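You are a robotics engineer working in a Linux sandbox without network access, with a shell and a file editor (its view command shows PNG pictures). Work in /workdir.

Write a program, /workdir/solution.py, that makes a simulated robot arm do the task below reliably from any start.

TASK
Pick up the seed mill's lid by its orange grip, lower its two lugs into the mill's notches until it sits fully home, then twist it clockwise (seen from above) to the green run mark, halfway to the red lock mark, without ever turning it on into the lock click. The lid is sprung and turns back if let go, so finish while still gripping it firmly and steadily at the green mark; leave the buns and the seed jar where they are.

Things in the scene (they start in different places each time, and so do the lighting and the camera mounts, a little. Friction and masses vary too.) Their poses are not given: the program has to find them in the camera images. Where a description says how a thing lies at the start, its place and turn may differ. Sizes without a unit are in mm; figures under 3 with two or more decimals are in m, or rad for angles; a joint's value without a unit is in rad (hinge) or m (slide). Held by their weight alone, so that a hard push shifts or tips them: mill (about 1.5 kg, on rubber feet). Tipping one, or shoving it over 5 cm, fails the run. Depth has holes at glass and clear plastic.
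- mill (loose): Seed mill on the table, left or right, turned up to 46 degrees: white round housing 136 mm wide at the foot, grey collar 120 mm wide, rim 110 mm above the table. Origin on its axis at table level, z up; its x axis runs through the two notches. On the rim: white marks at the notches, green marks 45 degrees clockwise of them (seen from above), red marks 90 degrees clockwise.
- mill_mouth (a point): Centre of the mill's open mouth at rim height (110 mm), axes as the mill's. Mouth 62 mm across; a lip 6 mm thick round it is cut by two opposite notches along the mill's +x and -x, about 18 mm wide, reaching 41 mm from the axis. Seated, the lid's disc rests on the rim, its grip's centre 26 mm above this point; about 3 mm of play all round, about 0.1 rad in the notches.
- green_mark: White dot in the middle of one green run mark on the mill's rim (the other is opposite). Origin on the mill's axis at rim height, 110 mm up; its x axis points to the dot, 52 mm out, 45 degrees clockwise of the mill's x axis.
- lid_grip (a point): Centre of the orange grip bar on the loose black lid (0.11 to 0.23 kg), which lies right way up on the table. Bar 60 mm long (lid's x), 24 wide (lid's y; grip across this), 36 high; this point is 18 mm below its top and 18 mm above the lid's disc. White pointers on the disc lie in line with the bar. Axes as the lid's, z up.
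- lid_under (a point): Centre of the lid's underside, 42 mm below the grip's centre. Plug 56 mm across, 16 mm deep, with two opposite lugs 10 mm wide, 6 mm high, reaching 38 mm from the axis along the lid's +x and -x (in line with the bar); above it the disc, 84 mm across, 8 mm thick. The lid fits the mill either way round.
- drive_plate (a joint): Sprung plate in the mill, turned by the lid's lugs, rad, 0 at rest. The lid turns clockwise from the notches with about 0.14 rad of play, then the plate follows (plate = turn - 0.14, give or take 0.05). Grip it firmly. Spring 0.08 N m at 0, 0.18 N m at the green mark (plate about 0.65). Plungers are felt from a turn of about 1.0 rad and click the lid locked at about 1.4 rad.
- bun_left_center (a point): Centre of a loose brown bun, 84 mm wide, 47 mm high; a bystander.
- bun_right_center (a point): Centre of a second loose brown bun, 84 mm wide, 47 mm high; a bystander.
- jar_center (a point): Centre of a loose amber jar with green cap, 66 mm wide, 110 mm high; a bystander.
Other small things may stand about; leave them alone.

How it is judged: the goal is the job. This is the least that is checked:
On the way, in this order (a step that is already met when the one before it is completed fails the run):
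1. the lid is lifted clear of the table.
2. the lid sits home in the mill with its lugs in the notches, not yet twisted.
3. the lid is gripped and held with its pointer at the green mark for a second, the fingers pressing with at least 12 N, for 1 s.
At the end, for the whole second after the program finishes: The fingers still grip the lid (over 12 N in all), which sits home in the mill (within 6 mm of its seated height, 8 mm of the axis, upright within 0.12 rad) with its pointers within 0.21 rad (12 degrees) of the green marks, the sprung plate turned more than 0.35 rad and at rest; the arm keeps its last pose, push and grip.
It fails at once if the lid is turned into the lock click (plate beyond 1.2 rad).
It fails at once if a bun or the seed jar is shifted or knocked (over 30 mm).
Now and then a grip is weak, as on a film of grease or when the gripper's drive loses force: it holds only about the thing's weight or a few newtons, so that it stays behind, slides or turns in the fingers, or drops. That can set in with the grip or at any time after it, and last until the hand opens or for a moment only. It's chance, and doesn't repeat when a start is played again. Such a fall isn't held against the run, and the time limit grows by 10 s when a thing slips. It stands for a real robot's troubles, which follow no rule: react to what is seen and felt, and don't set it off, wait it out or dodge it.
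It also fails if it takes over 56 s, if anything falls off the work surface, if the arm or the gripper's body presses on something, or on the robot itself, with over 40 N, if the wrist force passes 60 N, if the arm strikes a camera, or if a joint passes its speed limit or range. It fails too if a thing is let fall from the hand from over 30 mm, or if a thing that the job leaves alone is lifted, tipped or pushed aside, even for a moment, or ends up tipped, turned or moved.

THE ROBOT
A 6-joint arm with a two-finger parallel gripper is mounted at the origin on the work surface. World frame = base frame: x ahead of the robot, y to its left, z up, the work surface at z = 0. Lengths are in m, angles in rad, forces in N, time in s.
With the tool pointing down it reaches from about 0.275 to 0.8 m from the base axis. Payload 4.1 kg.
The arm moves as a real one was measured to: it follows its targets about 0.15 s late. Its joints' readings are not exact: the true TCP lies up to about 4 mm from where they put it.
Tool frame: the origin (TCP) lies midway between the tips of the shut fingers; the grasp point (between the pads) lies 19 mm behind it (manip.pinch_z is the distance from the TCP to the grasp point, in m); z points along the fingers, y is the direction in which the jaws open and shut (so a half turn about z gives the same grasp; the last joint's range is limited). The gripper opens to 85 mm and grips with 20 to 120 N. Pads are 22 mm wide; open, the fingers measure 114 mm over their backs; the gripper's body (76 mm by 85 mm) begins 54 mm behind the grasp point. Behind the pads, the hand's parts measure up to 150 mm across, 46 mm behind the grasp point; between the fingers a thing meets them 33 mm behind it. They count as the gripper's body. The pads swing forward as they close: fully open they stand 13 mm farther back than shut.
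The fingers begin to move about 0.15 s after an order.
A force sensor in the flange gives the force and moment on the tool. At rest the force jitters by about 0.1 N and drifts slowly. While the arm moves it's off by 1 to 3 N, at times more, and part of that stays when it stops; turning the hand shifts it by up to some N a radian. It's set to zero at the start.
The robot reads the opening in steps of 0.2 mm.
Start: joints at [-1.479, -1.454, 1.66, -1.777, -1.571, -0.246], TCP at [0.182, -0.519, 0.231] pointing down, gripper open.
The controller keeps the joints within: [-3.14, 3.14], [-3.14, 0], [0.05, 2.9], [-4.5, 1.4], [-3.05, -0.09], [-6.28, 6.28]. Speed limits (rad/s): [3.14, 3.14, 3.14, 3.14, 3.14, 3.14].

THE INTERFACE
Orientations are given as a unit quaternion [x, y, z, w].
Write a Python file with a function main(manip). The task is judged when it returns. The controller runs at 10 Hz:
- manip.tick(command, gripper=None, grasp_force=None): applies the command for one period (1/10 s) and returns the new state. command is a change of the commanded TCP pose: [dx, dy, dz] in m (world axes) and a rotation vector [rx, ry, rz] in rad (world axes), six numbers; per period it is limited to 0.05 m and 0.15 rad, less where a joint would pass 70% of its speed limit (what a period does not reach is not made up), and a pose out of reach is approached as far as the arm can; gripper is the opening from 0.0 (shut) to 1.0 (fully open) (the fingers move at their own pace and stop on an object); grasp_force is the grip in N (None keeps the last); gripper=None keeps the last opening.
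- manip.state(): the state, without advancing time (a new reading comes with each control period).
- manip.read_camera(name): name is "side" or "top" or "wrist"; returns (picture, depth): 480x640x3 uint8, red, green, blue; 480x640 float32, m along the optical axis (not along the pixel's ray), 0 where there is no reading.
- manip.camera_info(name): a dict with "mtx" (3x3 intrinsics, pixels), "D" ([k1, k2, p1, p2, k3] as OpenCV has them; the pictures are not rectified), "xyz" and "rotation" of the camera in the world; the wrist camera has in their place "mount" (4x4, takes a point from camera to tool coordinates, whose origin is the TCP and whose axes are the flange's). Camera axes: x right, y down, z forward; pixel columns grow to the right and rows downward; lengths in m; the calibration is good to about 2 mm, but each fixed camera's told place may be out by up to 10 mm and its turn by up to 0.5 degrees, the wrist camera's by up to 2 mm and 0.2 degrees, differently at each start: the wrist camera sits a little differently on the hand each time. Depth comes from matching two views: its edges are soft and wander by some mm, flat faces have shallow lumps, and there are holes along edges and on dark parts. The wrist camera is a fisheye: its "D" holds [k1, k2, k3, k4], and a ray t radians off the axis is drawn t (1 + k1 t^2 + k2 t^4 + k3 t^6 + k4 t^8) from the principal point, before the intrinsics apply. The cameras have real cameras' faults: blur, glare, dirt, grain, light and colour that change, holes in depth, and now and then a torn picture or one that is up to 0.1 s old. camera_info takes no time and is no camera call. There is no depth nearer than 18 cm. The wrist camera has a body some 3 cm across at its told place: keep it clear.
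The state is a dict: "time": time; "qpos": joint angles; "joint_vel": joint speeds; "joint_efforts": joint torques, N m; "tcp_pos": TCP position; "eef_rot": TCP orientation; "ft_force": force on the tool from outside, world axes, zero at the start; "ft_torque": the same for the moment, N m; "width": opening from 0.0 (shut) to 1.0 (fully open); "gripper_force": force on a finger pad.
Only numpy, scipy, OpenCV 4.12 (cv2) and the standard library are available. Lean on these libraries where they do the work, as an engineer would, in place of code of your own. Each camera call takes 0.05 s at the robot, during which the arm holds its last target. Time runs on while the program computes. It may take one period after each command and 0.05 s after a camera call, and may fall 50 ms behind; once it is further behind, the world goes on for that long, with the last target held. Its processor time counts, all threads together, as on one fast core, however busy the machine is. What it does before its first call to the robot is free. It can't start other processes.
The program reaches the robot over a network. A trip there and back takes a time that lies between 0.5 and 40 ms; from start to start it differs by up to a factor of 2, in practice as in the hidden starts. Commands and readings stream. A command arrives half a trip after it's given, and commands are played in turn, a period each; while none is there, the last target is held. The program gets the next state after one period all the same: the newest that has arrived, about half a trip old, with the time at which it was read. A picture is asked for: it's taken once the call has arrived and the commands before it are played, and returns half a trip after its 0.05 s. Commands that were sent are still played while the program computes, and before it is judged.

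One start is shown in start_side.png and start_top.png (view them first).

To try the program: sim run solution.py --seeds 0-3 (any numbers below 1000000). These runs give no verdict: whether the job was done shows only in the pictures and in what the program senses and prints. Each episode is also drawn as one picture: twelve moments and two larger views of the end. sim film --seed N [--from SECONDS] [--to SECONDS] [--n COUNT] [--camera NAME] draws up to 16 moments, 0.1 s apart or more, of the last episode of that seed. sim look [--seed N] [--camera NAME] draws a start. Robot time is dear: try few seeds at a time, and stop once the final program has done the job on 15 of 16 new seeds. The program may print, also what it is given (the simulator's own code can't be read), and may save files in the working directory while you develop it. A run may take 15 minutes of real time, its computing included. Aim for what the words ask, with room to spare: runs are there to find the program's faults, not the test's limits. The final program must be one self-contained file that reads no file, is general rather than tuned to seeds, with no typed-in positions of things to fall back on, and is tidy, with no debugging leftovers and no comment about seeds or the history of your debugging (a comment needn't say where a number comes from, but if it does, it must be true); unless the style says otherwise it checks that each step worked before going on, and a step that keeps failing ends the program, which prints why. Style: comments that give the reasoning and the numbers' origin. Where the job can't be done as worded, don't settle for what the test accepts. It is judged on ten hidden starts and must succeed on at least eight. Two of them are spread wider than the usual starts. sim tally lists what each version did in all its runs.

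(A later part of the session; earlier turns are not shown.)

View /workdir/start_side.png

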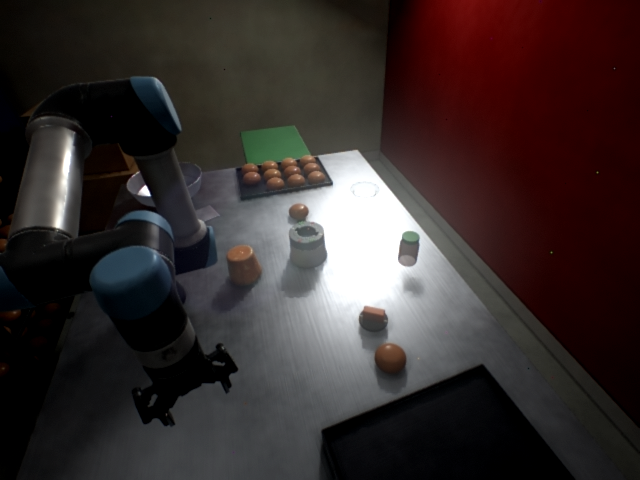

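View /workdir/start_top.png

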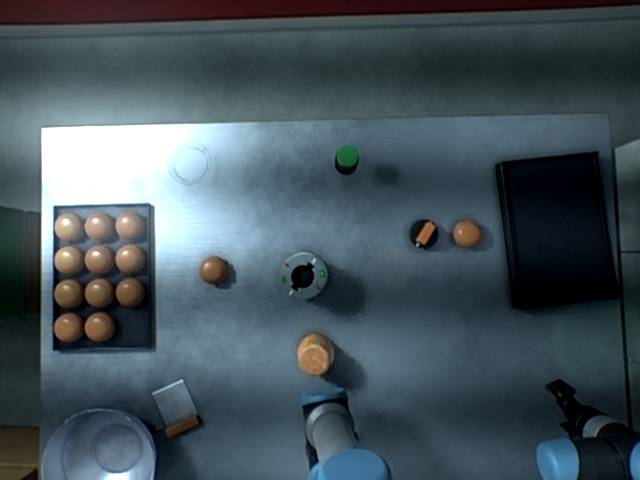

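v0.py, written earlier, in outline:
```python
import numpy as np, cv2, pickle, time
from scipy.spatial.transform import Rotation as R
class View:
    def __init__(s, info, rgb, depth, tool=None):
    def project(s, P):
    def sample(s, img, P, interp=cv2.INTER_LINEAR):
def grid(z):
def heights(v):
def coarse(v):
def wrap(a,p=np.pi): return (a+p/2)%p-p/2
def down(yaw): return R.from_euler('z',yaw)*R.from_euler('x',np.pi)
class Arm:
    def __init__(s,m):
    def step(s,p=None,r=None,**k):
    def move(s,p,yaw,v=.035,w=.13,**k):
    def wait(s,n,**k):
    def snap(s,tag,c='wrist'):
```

```bash
cd /workdir; cat > sh2.py <<'E'
from v0 import *
import glob
np.set_printoptions(precision=2,suppress=True,linewidth=200)
def tool(s):
    T=np.eye(4);T[:3,:3]=R.from_quat(s['eef_rot']).as_matrix();T[:3,3]=s['tcp_pos'];return T
rows=[]
for n,f in enumerate(sorted(glob.glob('d/a_*'))):
    LOG,FR,M,L=pickle.load(open(f,'rb')); row=[]
    for tag,c,y,z in(('mill',M[2],wrap(M[3]),.11),('lid',L[1],wrap(L[2]),.06),('lid',L[1],wrap(L[2]),.024)):
        x=[x for x in FR if x[0]==tag][0]; v=View(x[2],x[3],x[4],tool(x[5]))
        a=np.arange(-300,300)*.00025; X,Y=np.meshgrid(-a,-a,indexing='ij')
        P=np.dstack([c[0]+X*np.cos(y)-Y*np.sin(y),c[1]+X*np.sin(y)+Y*np.cos(y),X*0+z])
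        im=v.sample(v.rgb,P,cv2.INTER_CUBIC)[...,::-1].copy(); im[::40,::4]=(0,255,255); im[::4,::40]=(0,255,255); row.append(im)
    rows.append(np.hstack(row))
    print('----')
    for l in (LOG[0:45:2]+LOG[-110:] if n==1 else LOG[-12:]): print('%.2f'%l['time'],l['cmd']*1e3,(l['tcp_pos']-l['cmd'])*1e3,(R.from_quat(l['eef_rot'])*R.from_quat(l['cr']).inv()).as_rotvec()*100,l['ft_force'],l['ft_torque'],'%.1f %.1f'%(l['width']*85,l['gripper_force']))
cv2.imwrite('m.png',np.vstack(rows))
E
python3 sh2.py
```

View /workdir/m.png

View /workdir/pics/film_6_2.png

```text
----
16.43 [ 398.  -125.   146.7] [-0.05  0.04  0.94] [0.02 0.02 0.  ] [-0.2   6.12 -1.28] [ 0.05 -0.01  0.09] 23.0 50.5
16.52 [ 398. -125.  146.] [-0.07  0.04  0.94] [0.02 0.03 0.  ] [-0.46  6.49 -1.53] [ 0.04 -0.01  0.12] 23.0 50.5
16.62 [ 398.  -125.   145.3] [-0.06  0.05  0.93] [ 0.02  0.02 -0.  ] [-0.39  6.59 -1.08] [ 0.03 -0.01  0.09] 23.0 50.5
16.73 [ 398.  -125.   144.6] [-0.07  0.05  0.95] [0.02 0.02 0.  ] [-0.69  6.72 -0.97] [0.04 0.   0.09] 23.0 50.5
16.82 [ 398.  -125.   143.9] [-0.06  0.05  0.94] [0.02 0.02 0.  ] [-1.02  6.74  3.1 ] [0.24 0.19 0.1 ] 23.0 51.1
16.93 [ 398.  -125.   143.2] [ 0.22 -0.11  1.44] [-0.06 -0.09  0.  ] [-2.94  8.51 14.32] [0.82 0.98 0.07] 23.0 52.7
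17.02 [ 398.  -125.   143.2] [ 0.49 -0.28  1.34] [-0.14 -0.2   0.01] [-4.43  9.45 22.61] [1.18 1.47 0.06] 23.0 53.8
17.12 [ 398.  -125.   143.2] [ 0.59 -0.37  1.31] [-0.18 -0.25  0.  ] [-4.65 10.01 25.06] [1.28 1.62 0.06] 23.0 54.2
17.23 [ 398.  -125.   143.2] [ 0.62 -0.38  1.3 ] [-0.19 -0.26  0.01] [-4.96  9.88 25.24] [1.33 1.69 0.05] 23.0 54.2
17.32 [ 398.  -125.   143.2] [ 0.62 -0.37  1.28] [-0.19 -0.27  0.01] [-4.99 10.07 25.52] [1.34 1.7  0.06] 23.0 54.3
17.43 [ 398.  -125.   143.2] [ 0.61 -0.4   1.29] [-0.19 -0.27  0.01] [-4.77  9.96 25.41] [1.34 1.71 0.06] 23.0 54.3
17.52 [ 398.  -125.   143.2] [ 0.62 -0.39  1.31] [-0.19 -0.27  0.  ] [-4.52  9.85 25.92] [1.35 1.72 0.06] 23.0 54.3
----
0.33 [ 187.07 -518.88  237.02] [-4.4   0.06 -5.32] [ 0.04  0.01 -1.16] [-0.38  0.22 -0.58] [0.   0.05 0.01] 85.1 0.0
0.53 [ 215.02 -518.88  270.56] [-19.73  -0.13 -23.73] [ 0.08  0.02 -5.22] [-0.78 -0.48 -0.97] [-0.    0.07 -0.01] 67.1 0.0
0.72 [ 232.29 -518.88  291.29] [-11.48  -0.46 -13.64] [-0.06 -0.02 -3.06] [ 0.28 -0.49  0.86] [ 0.01 -0.11 -0.01] 59.4 0.0
0.93 [ 234.77 -513.63  291.21] [-2.95 -4.26 -1.12] [-0.05 -0.02 -0.54] [-0.37 -0.24  0.27] [-0.03 -0.    0.  ] 59.4 0.0
1.12 [ 242.14 -498.03  290.97] [ -5.45 -11.41   0.04] [ 0.    0.   -0.71] [-0.38 -0.7   0.15] [-0.04  0.02  0.  ] 59.4 0.0
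1.32 [ 254.18 -472.53  290.57] [ -8.76 -18.63   0.28] [ 0.01  0.01 -1.13] [-0.39 -1.06 -0.38] [-0.04  0.02  0.01] 59.4 0.0
1.52 [ 270.55 -437.86  290.04] [-11.77 -25.39   0.47] [ 0.    0.   -1.53] [ 0.37 -0.2  -0.75] [-0.05  0.02  0.01] 59.4 0.0
1.73 [ 290.78 -395.02  289.37] [-14.42 -31.38   0.61] [ 0.    0.01 -1.88] [ 0.04 -1.15 -0.7 ] [-0.03  0.   -0.  ] 59.4 0.0
1.93 [ 314.29 -345.24  288.6 ] [-16.62 -36.45   0.69] [ 0.01  0.   -2.19] [-1.43 -0.56  0.16] [-0.03  0.02  0.01] 59.4 0.0
2.12 [ 340.4  -289.95  287.75] [-18.3  -40.56   0.78] [-0.01 -0.   -2.43] [-0.33  0.05 -0.15] [-0.03  0.01 -0.  ] 59.4 0.0
2.33 [ 368.35 -230.75  286.83] [-19.47 -43.51   0.81] [-0.01 -0.01 -2.6 ] [ 0.11  0.04 -0.47] [-0.02  0.03 -0.01] 59.4 0.0
2.52 [ 397.35 -169.33  285.88] [-20.15 -45.28   0.79] [-0.02 -0.02 -2.69] [-0.31 -0.41  0.54] [-0.    0.02 -0.  ] 59.4 0.0
2.73 [ 426.56 -107.47  284.93] [-20.31 -45.76   0.73] [-0.   -0.01 -2.71] [ 0.99  1.18 -1.19] [-0.01  0.01 -0.01] 59.4 0.0
2.92 [455.14 -46.95 283.99] [-19.98 -44.95   0.81] [-0.01 -0.01 -2.64] [-0.6   1.36 -0.35] [ 0.    0.01 -0.01] 59.4 0.0
3.12 [482.27  10.5  283.1 ] [-19.05 -42.8    0.85] [-0.01 -0.01 -2.51] [ 0.01  0.15 -0.25] [ 0.   -0.    0.01] 59.4 0.0
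3.33 [507.17  63.23 282.29] [-17.58 -39.29   0.84] [ 0.   -0.01 -2.3 ] [ 0.55 -0.38  0.27] [ 0.01  0.01 -0.  ] 59.4 0.0
3.52 [529.11 109.71 281.57] [-15.57 -34.63   0.78] [-0.   -0.01 -2.02] [0.71 0.78 0.3 ] [ 0.01 -0.    0.  ] 59.4 0.0
3.73 [547.48 148.6  280.97] [-13.09 -28.92   0.64] [ 0.    0.   -1.69] [-0.53  0.08  0.79] [ 0.04  0.   -0.01] 59.4 0.0
3.92 [561.74 178.8  280.5 ] [-10.19 -22.4    0.51] [ 0.   -0.01 -1.31] [0.46 1.26 0.72] [0.03 0.   0.  ] 59.4 0.0
4.12 [571.48 199.43 280.18] [ -7.03 -15.27   0.32] [ 0.    0.   -0.89] [-0.5   0.23  0.2 ] [0.03 0.01 0.  ] 59.4 0.0
4.33 [576.42 209.89 280.02] [-3.6  -7.8   0.12] [-0.    0.   -0.45] [ 0.81  0.52 -0.31] [ 0.03 -0.01 -0.  ] 59.4 0.0
4.53 [577.04 211.2  271.29] [-0.5  -1.26  8.08] [ 0.01 -0.06 -0.07] [-0.05  0.81  1.06] [ 0.01 -0.   -0.  ] 59.4 0.0
4.72 [577.04 211.2  215.  ] [ 0.59  0.03 40.52] [ 0.02 -0.17  0.  ] [0.74 0.48 2.17] [-0.03  0.02  0.  ] 59.4 0.0
7.01 [607.67 104.58 152.5 ] [ 2.4  35.38 -1.08] [ 0.01 -0.01 -5.39] [0.89 1.76 0.03] [ 0.08  0.02 -0.01] 59.4 0.0
7.11 [605.83  74.43 153.45] [ 2.89 41.18 -1.26] [ 0.01  0.   -6.32] [1.01 2.   0.93] [ 0.07  0.01 -0.01] 59.4 0.0
7.21 [603.85  42.16 154.48] [ 3.32 45.18 -1.39] [ 0.01 -0.   -6.96] [0.81 1.73 0.42] [0.03 0.01 0.  ] 59.4 0.0
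7.31 [601.83   9.16 155.52] [ 3.54 47.28 -1.45] [ 0.01 -0.   -7.3 ] [0.23 1.37 0.52] [ 0.02  0.02 -0.01] 59.4 0.0
7.41 [599.86 -23.12 156.55] [ 3.6  47.27 -1.46] [ 0.   -0.   -7.33] [-0.2   0.42 -0.19] [-0.02  0.01  0.01] 59.4 0.0
7.51 [598.01 -53.26 157.5 ] [ 3.5  45.2  -1.35] [-0.01 -0.   -7.02] [ 1.21  0.95 -0.87] [-0.04  0.03 -0.  ] 59.4 0.0
7.61 [596.38 -79.96 158.35] [ 3.19 41.16 -1.23] [-0.01 -0.01 -6.43] [0.74 0.66 1.64] [-0.06  0.01 -0.  ] 59.4 0.0
7.71 [ 595.03 -102.04  159.05] [ 2.71 35.37 -1.12] [-0.01 -0.   -5.54] [-0.33  0.65 -0.59] [-0.09  0.01 -0.  ] 59.4 0.0
7.81 [ 594.02 -118.54  159.57] [ 2.12 27.98 -0.86] [-0.01 -0.   -4.41] [-0.99  0.21  0.36] [-0.09  0.01 -0.01] 59.4 0.0
7.91 [ 593.39 -128.74  159.89] [ 1.44 19.35 -0.62] [-0.01 -0.   -3.09] [-0.9   0.25  0.21] [-0.11  0.02  0.01] 59.4 0.0
8.01 [ 593.18 -132.19  160.  ] [ 0.73  9.87 -0.34] [-0.01 -0.   -1.63] [-0.05  0.86  0.67] [-0.14  0.02  0.  ] 59.4 0.0
8.11 [ 593.18 -132.19  152.84] [0.32 3.07 6.5 ] [-0.02 -0.04 -0.59] [0.41 1.   1.4 ] [-0.1   0.02 -0.01] 59.4 0.0
8.21 [ 593.18 -132.19  134.09] [ 0.29  0.68 20.16] [-0.04 -0.09 -0.18] [-0.44  1.14  1.25] [-0.05  0.02 -0.  ] 59.4 0.0
8.31 [ 593.18 -132.19  110.91] [ 0.46 -0.   29.7 ] [-0.05 -0.12 -0.05] [-0.19  1.89  0.54] [-0.02  0.   -0.  ] 59.4 0.0
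8.41 [ 593.18 -132.19   92.16] [ 0.38 -0.14 28.73] [-0.02 -0.05 -0.02] [0.63 1.14 0.28] [-0.02  0.01 -0.  ] 59.4 0.0
8.51 [ 593.18 -132.19   85.  ] [ 0.09 -0.07 17.  ] [ 0.02  0.06 -0.  ] [-0.28  0.93 -1.37] [-0.02  0.01 -0.01] 59.4 0.0
8.61 [ 593.18 -132.19   85.  ] [-0.13  0.03  5.54] [ 0.05  0.09 -0.  ] [ 0.17  0.88 -1.37] [-0.01  0.01 -0.01] 59.4 0.0
8.71 [ 593.18 -132.19   85.  ] [-0.14  0.03  1.36] [ 0.03  0.07 -0.  ] [ 0.02  1.16 -0.63] [-0.02  0.01 -0.  ] 59.4 0.0
8.81 [ 593.18 -132.19   85.  ] [-0.07 -0.    0.33] [ 0.01  0.03 -0.  ] [0.36 0.56 0.26] [-0.02  0.   -0.01] 59.4 0.0
8.91 [ 593.18 -132.19   85.  ] [-0.03 -0.01  0.1 ] [ 0.01  0.   -0.  ] [0.05 1.34 0.19] [-0.02 -0.   -0.  ] 59.4 0.0
9.12 [ 597.42 -132.93   85.  ] [-3.89  0.75  0.01] [0.   0.01 0.01] [0.03 0.86 0.  ] [ 0.    0.06 -0.01] 59.4 0.0
9.22 [ 608.49 -134.89   85.  ] [-11.82   2.07   0.03] [ 0.    0.01 -0.  ] [-0.28  1.19 -1.07] [ 0.    0.09 -0.01] 59.4 0.0
9.32 [ 622.19 -137.3    85.  ] [-17.39   3.04   0.11] [ 0.01  0.   -0.  ] [-0.21  1.36 -0.04] [-0.01  0.07 -0.01] 59.4 0.0
9.43 [ 633.27 -139.25   85.  ] [-16.88   2.91   0.2 ] [-0.   -0.02  0.  ] [-0.13  1.6   0.52] [-0.01 -0.   -0.02] 59.4 0.0
9.53 [ 637.5 -140.    85. ] [-10.14   1.71   0.09] [-0.   -0.01  0.  ] [-0.06  0.49 -0.52] [-0.02 -0.08 -0.02] 59.4 0.0
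9.62 [ 637.5 -140.    85. ] [-3.41  0.54  0.1 ] [-0.01 -0.03  0.  ] [-0.07  0.87  0.58] [-0.04 -0.07 -0.02] 59.4 0.0
9.72 [ 637.5 -140.    85. ] [-0.96  0.13 -0.03] [ 0.   -0.    0.01] [ 0.01  0.99 -0.31] [-0.02 -0.02 -0.01] 59.4 0.0
9.82 [ 637.5 -140.    85. ] [-0.27  0.04 -0.03] [ 0. -0. -0.] [-0.13  1.35  0.06] [-0.02 -0.01 -0.02] 59.4 0.0
9.93 [ 637.5 -140.    85. ] [-0.08  0.01 -0.02] [0.   0.   0.01] [-0.39  1.33 -0.04] [-0.02  0.   -0.02] 59.4 0.0
10.08 [ 637.5  -140.     81.58] [ 0.02 -0.04  3.19] [-0.   -0.02 -0.  ] [-0.17  1.32  0.53] [-0.02  0.01 -0.02] 59.4 0.0
10.18 [ 637.5  -140.     72.25] [ 0.12 -0.07 10.05] [-0.02 -0.05  0.  ] [-0.6   0.61  0.77] [-0.01 -0.   -0.01] 59.4 0.0
10.28 [ 637.5 -140.    59.5] [ 0.17 -0.09 15.94] [-0.03 -0.07  0.01] [0.12 1.26 0.88] [-0.03 -0.   -0.01] 59.4 0.0
10.38 [ 637.5  -140.     46.75] [ 0.16 -0.07 17.93] [-0.01 -0.04 -0.  ] [-0.49  1.89  0.87] [-0.02  0.   -0.  ] 59.4 0.0
10.48 [ 637.5  -140.     37.42] [ 0.07 -0.06 15.35] [ 0. -0. -0.] [-0.51  1.2  -0.29] [-0.02  0.01 -0.02] 59.4 0.0
10.58 [ 637.5 -140.    34. ] [-0.04 -0.    8.66] [ 0.02  0.03 -0.  ] [ 0.54  0.81 -0.55] [-0.01  0.01 -0.  ] 59.4 0.0
10.68 [ 637.5 -140.    34. ] [-0.13  0.01  2.72] [ 0.03  0.06 -0.  ] [-0.07  1.65 -0.66] [-0.03  0.01 -0.  ] 59.4 0.0
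10.78 [ 637.5 -140.    34. ] [-0.08  0.03  0.7 ] [0.01 0.03 0.  ] [0.01 1.42 0.14] [-0.01 -0.   -0.01] 59.4 0.0
10.88 [ 637.5 -140.    34. ] [-0.04 -0.01  0.19] [ 0.01  0.01 -0.  ] [-0.42  0.86  0.07] [-0.02  0.02 -0.01] 59.4 0.0
10.98 [ 637.5 -140.    34. ] [-0.03 -0.01  0.04] [ 0.01  0.   -0.  ] [0.04 1.24 0.15] [-0.01  0.01 -0.  ] 59.4 0.0
11.14 [ 637.5 -140.    34. ] [ 0.01 -0.02  0.02] [-0.   -0.01 -0.  ] [0.26 0.93 0.01] [-0.02  0.01 -0.01] 59.4 0.0
11.24 [ 637.5 -140.    34. ] [-0.02 -0.03  0.03] [ 0. -0.  0.] [0.03 0.97 0.24] [-0.01 -0.   -0.01] 54.9 0.0
11.34 [ 637.5 -140.    34. ] [-0.01 -0.02  0.04] [-0.   -0.01 -0.  ] [-0.05  1.12 -0.15] [-0.01  0.01  0.  ] 40.1 0.0
11.44 [ 637.5 -140.    34. ] [0.01 0.01 0.03] [ 0.01 -0.01 -0.  ] [-0.24  0.6   0.02] [-0.05  0.04 -0.01] 25.2 0.1
11.54 [ 637.5 -140.    34. ] [ 0.17 -0.12  0.26] [-0.02 -0.07 -0.  ] [0.61 0.77 2.27] [-0.04 -0.14 -0.01] 23.1 49.9
11.64 [ 637.5 -140.    34. ] [ 0.18 -0.1   0.27] [-0.02 -0.07 -0.  ] [0.55 1.29 2.04] [-0.04 -0.15 -0.  ] 23.1 49.9
11.74 [ 637.5 -140.    34. ] [ 0.17 -0.08  0.29] [-0.03 -0.07  0.  ] [0.26 0.7  2.17] [-0.04 -0.14 -0.  ] 23.1 49.9
11.84 [ 637.5 -140.    34. ] [ 0.18 -0.1   0.23] [-0.02 -0.07 -0.  ] [0.59 0.94 1.84] [-0.04 -0.15 -0.  ] 23.1 49.9
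11.94 [ 637.5 -140.    34. ] [ 0.17 -0.09  0.26] [-0.02 -0.07 -0.  ] [0.6  0.57 2.04] [-0.04 -0.16 -0.01] 23.1 49.9
12.04 [ 637.5 -140.    34. ] [ 0.16 -0.1   0.22] [-0.02 -0.06 -0.  ] [0.38 0.36 1.96] [-0.05 -0.15 -0.01] 23.1 49.9
12.14 [ 637.5 -140.    34. ] [ 0.18 -0.12  0.27] [-0.02 -0.07 -0.  ] [0.62 0.8  1.99] [-0.04 -0.14  0.  ] 23.1 49.9
12.24 [ 637.5 -140.    34. ] [ 0.17 -0.08  0.25] [-0.02 -0.07  0.01] [0.68 0.69 2.06] [-0.03 -0.14 -0.01] 23.1 49.9
12.40 [ 637.5  -140.     42.44] [-0.1   0.02 -7.74] [ 0.02  0.03 -0.  ] [-0.1   1.17 -2.33] [-0.01  0.02 -0.01] 23.1 49.6
12.50 [ 637.5 -140.    65.5] [ -0.39   0.13 -24.95] [ 0.07  0.16 -0.01] [ 0.2   0.21 -4.16] [-0.01  0.01  0.01] 23.1 49.6
12.60 [ 637.5 -140.    97. ] [ -0.25   0.06 -39.66] [ 0.09  0.2  -0.  ] [-0.72  0.61 -3.94] [-0.01  0.01 -0.02] 23.1 49.6
12.70 [ 637.5 -140.   128.5] [  0.19  -0.13 -44.82] [ 0.07  0.14 -0.  ] [ 0.19  0.25 -1.48] [-0.01 -0.01  0.  ] 23.1 49.6
12.80 [ 637.5  -140.    151.56] [  0.59  -0.3  -38.21] [ 0.01  0.03 -0.  ] [ 0.45  2.21 -0.8 ] [-0.01 -0.01 -0.01] 23.1 49.6
12.90 [ 637.5 -140.   160. ] [  0.65  -0.28 -21.46] [-0.04 -0.09  0.  ] [-0.42  1.76 -0.21] [-0.02 -0.02 -0.  ] 23.1 49.6
13.00 [ 637.5 -140.   160. ] [ 0.44 -0.18 -6.85] [-0.06 -0.13  0.01] [ 0.12  0.93 -0.64] [-0.01  0.    0.01] 23.1 49.6
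13.10 [ 637.5 -140.   160. ] [ 0.14 -0.07 -1.83] [-0.02 -0.06 -0.  ] [ 0.15  1.45 -1.19] [-0.01  0.01  0.01] 23.1 49.6
13.20 [ 637.5 -140.   160. ] [-0.02  0.   -0.58] [0.01 0.   0.  ] [-0.11  1.35 -1.9 ] [-0.   -0.   -0.01] 23.1 49.6
13.30 [ 637.5 -140.   160. ] [-0.07  0.01 -0.26] [ 0.01  0.02 -0.  ] [-0.4   1.32 -1.62] [-0.    0.01 -0.  ] 23.1 49.6
13.46 [ 637.23 -136.47  160.  ] [ 0.16 -3.22 -0.2 ] [0.01 0.03 0.48] [-0.18  0.56 -1.72] [-0.07  0.01  0.  ] 23.1 49.6
13.56 [ 636.42 -126.02  160.  ] [  0.76 -11.03  -0.17] [0.01 0.03 1.61] [ 0.    0.27 -1.76] [-0.13 -0.01 -0.01] 23.1 49.6
13.66 [ 635.11 -109.11  160.  ] [  1.47 -20.09  -0.25] [0.02 0.04 2.95] [ 0.33 -0.03 -1.46] [-0.16 -0.01  0.02] 23.1 49.6
13.76 [633.36 -86.48 160.  ] [  2.23 -28.79  -0.24] [0.01 0.05 4.25] [ 0.08 -0.58 -2.14] [-0.15  0.   -0.  ] 23.1 49.6
13.86 [631.25 -59.13 160.  ] [  2.97 -36.28  -0.2 ] [0.01 0.04 5.39] [ 0.16 -0.54 -2.75] [-0.14 -0.   -0.02] 23.1 49.6
13.96 [628.86 -28.23 160.  ] [  3.58 -42.23  -0.2 ] [0.01 0.04 6.31] [ 0.08  1.14 -1.15] [-0.11 -0.01 -0.01] 23.1 49.6
14.06 [626.31   4.84 160.  ] [  4.05 -46.35  -0.17] [0.01 0.04 6.96] [ 0.23 -0.08 -1.  ] [-0.06  0.   -0.  ] 23.1 49.6
14.16 [623.69  38.66 160.  ] [  4.33 -48.46  -0.15] [0.01 0.04 7.3 ] [ 1.43  0.36 -0.28] [-0.03  0.01  0.01] 23.1 49.6
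14.26 [621.14  71.73 160.  ] [  4.43 -48.51  -0.06] [0.01 0.02 7.32] [-0.15  1.26 -1.5 ] [-0.01 -0.   -0.01] 23.1 49.6
14.36 [618.75 102.62 160.  ] [  4.24 -46.38  -0.13] [0.01 0.03 7.02] [ 0.44  0.34 -1.55] [ 0.01  0.01 -0.01] 23.1 49.6
14.46 [616.64 129.98 160.  ] [  3.82 -42.25  -0.14] [0.01 0.04 6.42] [-0.03  1.55 -1.91] [ 0.05 -0.    0.01] 23.1 49.6
14.56 [614.89 152.61 160.  ] [  3.25 -36.3   -0.13] [0.01 0.04 5.54] [-0.3   1.74 -2.34] [0.08 0.02 0.01] 23.1 49.6
14.66 [613.58 169.52 160.  ] [  2.53 -28.69  -0.12] [0.01 0.03 4.41] [ 0.41  2.62 -0.72] [0.1  0.01 0.  ] 23.1 49.6
14.76 [612.77 179.97 160.  ] [  1.68 -19.87  -0.12] [0.01 0.03 3.09] [-0.22  1.44 -1.34] [ 0.12  0.02 -0.  ] 23.1 49.6
14.86 [612.5 183.5 160. ] [  0.76 -10.12  -0.17] [0.01 0.04 1.64] [-0.03  1.85 -1.7 ] [0.13 0.01 0.  ] 23.1 49.6
14.96 [612.5 183.5 160. ] [ 0.17 -3.19 -0.17] [0.   0.04 0.59] [-0.44  0.86 -1.64] [0.11 0.02 0.01] 23.1 49.6
15.06 [612.5 183.5 160. ] [-0.06 -0.81 -0.19] [0.   0.04 0.19] [-0.13  0.67 -1.54] [ 0.02  0.02 -0.  ] 23.1 49.6
15.16 [612.5 183.5 160. ] [-0.08 -0.21 -0.18] [-0.    0.04  0.05] [-0.3   0.86 -1.5 ] [-0.   -0.   -0.01] 23.1 49.6
15.26 [612.5 183.5 160. ] [-0.1  -0.05 -0.16] [-0.01  0.04  0.02] [-0.24  0.7  -1.6 ] [-0.02  0.01 -0.01] 23.1 49.6
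15.42 [612.5 183.5 159.3] [-0.09 -0.04  0.44] [-0.01  0.04  0.  ] [ 0.01  0.43 -1.65] [-0.02  0.02 -0.01] 23.1 49.6
15.52 [612.5 183.5 158.6] [-0.08 -0.03  0.75] [-0.01  0.04  0.  ] [-0.18  0.33 -1.13] [-0.01  0.   -0.01] 23.1 49.6
15.62 [612.5 183.5 157.9] [-0.12 -0.04  0.82] [-0.01  0.05 -0.  ] [-0.05  0.76 -1.25] [-0.02  0.01  0.  ] 23.1 49.6
15.72 [612.5 183.5 157.2] [-0.1  -0.04  0.88] [-0.01  0.03 -0.  ] [ 0.29  0.31 -1.32] [-0.01  0.01 -0.01] 23.1 49.6
15.82 [612.5 183.5 156.5] [-0.11 -0.04  0.83] [-0.01  0.04 -0.  ] [ 0.1   0.91 -1.32] [-0.02  0.   -0.01] 23.1 49.6
15.92 [612.5 183.5 155.8] [-0.09 -0.03  0.85] [-0.    0.04  0.  ] [-0.3   1.2  -1.13] [-0.03  0.02 -0.01] 23.1 49.6
16.02 [612.5 183.5 155.1] [-0.1  -0.03  0.85] [-0.01  0.04 -0.  ] [ 0.17  0.14 -0.72] [-0.03  0.01 -0.01] 23.1 49.6
16.12 [612.5 183.5 154.4] [-0.1  -0.03  0.87] [-0.01  0.04 -0.  ] [-0.03  0.59 -0.88] [-0.02  0.02 -0.01] 23.1 49.6
16.22 [612.5 183.5 153.7] [-0.1  -0.02  0.89] [-0.01  0.04 -0.  ] [ 0.14  0.5  -1.02] [-0.01  0.03 -0.01] 23.1 49.6
16.32 [612.5 183.5 153. ] [-0.12 -0.02  0.83] [-0.    0.04 -0.  ] [ 0.17  0.59 -1.31] [-0.02  0.01 -0.  ] 23.1 49.6
16.42 [612.5 183.5 152.3] [-0.11 -0.03  0.84] [-0.01  0.04 -0.  ] [ 0.25  0.65 -1.  ] [-0.02  0.02  0.  ] 23.1 49.6
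16.52 [612.5 183.5 151.6] [-0.12 -0.04  0.83] [-0.01  0.04 -0.  ] [ 0.4   0.54 -1.23] [-0.02  0.   -0.  ] 23.1 49.6
16.62 [612.5 183.5 150.9] [-0.09 -0.05  0.85] [-0.01  0.04 -0.  ] [-0.34  0.84 -1.67] [-0.02  0.   -0.01] 23.1 49.6
16.72 [612.5 183.5 150.2] [-0.09 -0.04  0.87] [-0.    0.04 -0.01] [ 0.33  0.56 -1.37] [-0.02  0.   -0.  ] 23.1 49.6
16.82 [612.5 183.5 149.5] [-0.1  -0.04  0.84] [-0.    0.04 -0.  ] [-0.06  0.25 -1.4 ] [-0.01  0.    0.  ] 23.1 49.6
16.92 [612.5 183.5 148.8] [-0.1  -0.03  0.84] [-0.    0.04 -0.01] [ 0.37  0.25 -1.22] [-0.03  0.01 -0.02] 23.1 49.6
17.02 [612.5 183.5 148.1] [-0.11 -0.03  0.83] [-0.01  0.04 -0.  ] [ 0.5   0.54 -1.38] [-0.02  0.   -0.01] 23.1 49.6
17.12 [612.5 183.5 147.4] [-0.1  -0.03  0.85] [-0.01  0.04 -0.  ] [ 0.3   0.98 -1.46] [-0.03  0.02  0.  ] 23.1 49.6
17.22 [612.5 183.5 146.7] [-0.1  -0.02  0.88] [-0.    0.04 -0.  ] [ 0.07  0.73 -1.37] [-0.03  0.02  0.  ] 23.1 49.6
17.32 [612.5 183.5 146. ] [-0.09 -0.04  0.88] [-0.01  0.03 -0.  ] [ 0.07  0.75 -1.48] [-0.02  0.    0.  ] 23.1 49.6
17.42 [612.5 183.5 145.3] [-0.12 -0.01  0.85] [-0.01  0.04 -0.  ] [ 0.16  0.83 -1.43] [-0.02  0.02 -0.01] 23.1 49.6
17.52 [612.5 183.5 144.6] [-0.12 -0.01  0.82] [-0.01  0.05 -0.  ] [ 0.27  0.55 -1.21] [-0.01  0.02  0.  ] 23.1 49.6
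17.62 [612.5 183.5 143.9] [-0.13  0.01  0.84] [-0.    0.04  0.01] [ 0.11  0.5  -1.26] [-0.03  0.01 -0.  ] 23.1 49.6
17.72 [612.5 183.5 143.2] [ 0.02 -0.03  1.14] [-0.01 -0.02  0.  ] [-1.22 -0.31  4.49] [-0.18  0.38  0.01] 23.1 50.4
17.82 [612.5 183.5 143.2] [ 0.19 -0.05  0.97] [-0.01 -0.11  0.  ] [-1.98 -0.9   8.59] [-0.24  0.64  0.03] 23.1 51.0
17.92 [612.5 183.5 143.2] [ 0.28 -0.05  0.97] [-0.01 -0.17 -0.  ] [-2.89 -1.03 10.03] [-0.25  0.71  0.02] 23.1 51.2
18.02 [612.5 183.5 143.2] [ 0.31 -0.08  0.94] [-0.   -0.18 -0.01] [-2.98 -0.87 10.17] [-0.26  0.74  0.02] 23.1 51.2
18.12 [612.5 183.5 143.2] [ 0.3  -0.08  0.93] [-0.01 -0.18 -0.  ] [-2.58 -0.9  10.11] [-0.26  0.77  0.03] 23.1 51.2
18.22 [612.5 183.5 143.2] [ 0.32 -0.07  0.94] [-0.   -0.18 -0.  ] [-2.92 -0.48 10.22] [-0.27  0.77  0.03] 23.1 51.2
18.32 [612.5 183.5 143.2] [ 0.29 -0.05  0.93] [-0.   -0.18 -0.  ] [-2.48 -0.78  9.86] [-0.26  0.76  0.03] 23.1 51.2
----
17.76 [607.5 171.5 146. ] [-0.09 -0.01  0.82] [-0.    0.04 -0.  ] [-3.15 -0.04 -1.07] [-0.02  0.1   0.02] 23.0 49.4
17.86 [607.5 171.5 145.3] [-0.05 -0.03  0.84] [-0.01  0.03 -0.  ] [-2.72  0.4  -1.51] [-0.01  0.11  0.  ] 23.0 49.4
17.96 [607.5 171.5 144.6] [-0.06 -0.02  0.85] [-0.    0.03 -0.  ] [-2.73 -0.   -1.19] [-0.02  0.1   0.01] 23.0 49.4
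18.06 [607.5 171.5 143.9] [-0.07 -0.    0.81] [-0.    0.04 -0.  ] [-2.57 -0.12 -1.27] [-0.    0.1   0.01] 23.0 49.4
18.16 [607.5 171.5 143.2] [-0.03 -0.05  0.91] [-0.01  0.02 -0.01] [-3.58 -0.51  2.61] [-0.08  0.33  0.03] 23.0 49.8
18.26 [607.5 171.5 142.5] [ 0.2  -0.02  1.42] [ 0.   -0.09 -0.  ] [-4.83 -0.92  7.73] [-0.09  0.63  0.02] 23.0 50.6
18.36 [607.5 171.5 142.5] [ 0.34 -0.04  1.23] [ 0.   -0.18 -0.  ] [-5.91 -1.09 11.78] [-0.13  0.87  0.04] 23.0 51.1
18.46 [607.5 171.5 142.5] [0.38 0.01 1.17] [ 0.   -0.21  0.  ] [-6.52 -1.35 12.59] [-0.17  1.02  0.05] 23.0 51.3
18.56 [607.5 171.5 142.5] [ 0.41 -0.    1.21] [ 0.01 -0.23  0.  ] [-6.85 -1.53 12.85] [-0.19  1.06  0.04] 23.0 51.3
18.66 [607.5 171.5 142.5] [ 0.42 -0.    1.19] [ 0.01 -0.23  0.  ] [-6.34 -1.49 12.43] [-0.18  1.07  0.06] 23.0 51.3
18.76 [607.5 171.5 142.5] [ 0.41 -0.02  1.22] [ 0.   -0.23 -0.  ] [-6.72 -1.34 12.93] [-0.18  1.08  0.05] 23.0 51.4
18.86 [607.5 171.5 142.5] [ 0.41 -0.02  1.17] [-0.   -0.23  0.  ] [-6.58 -1.3  13.08] [-0.2   1.06  0.05] 23.0 51.4
```

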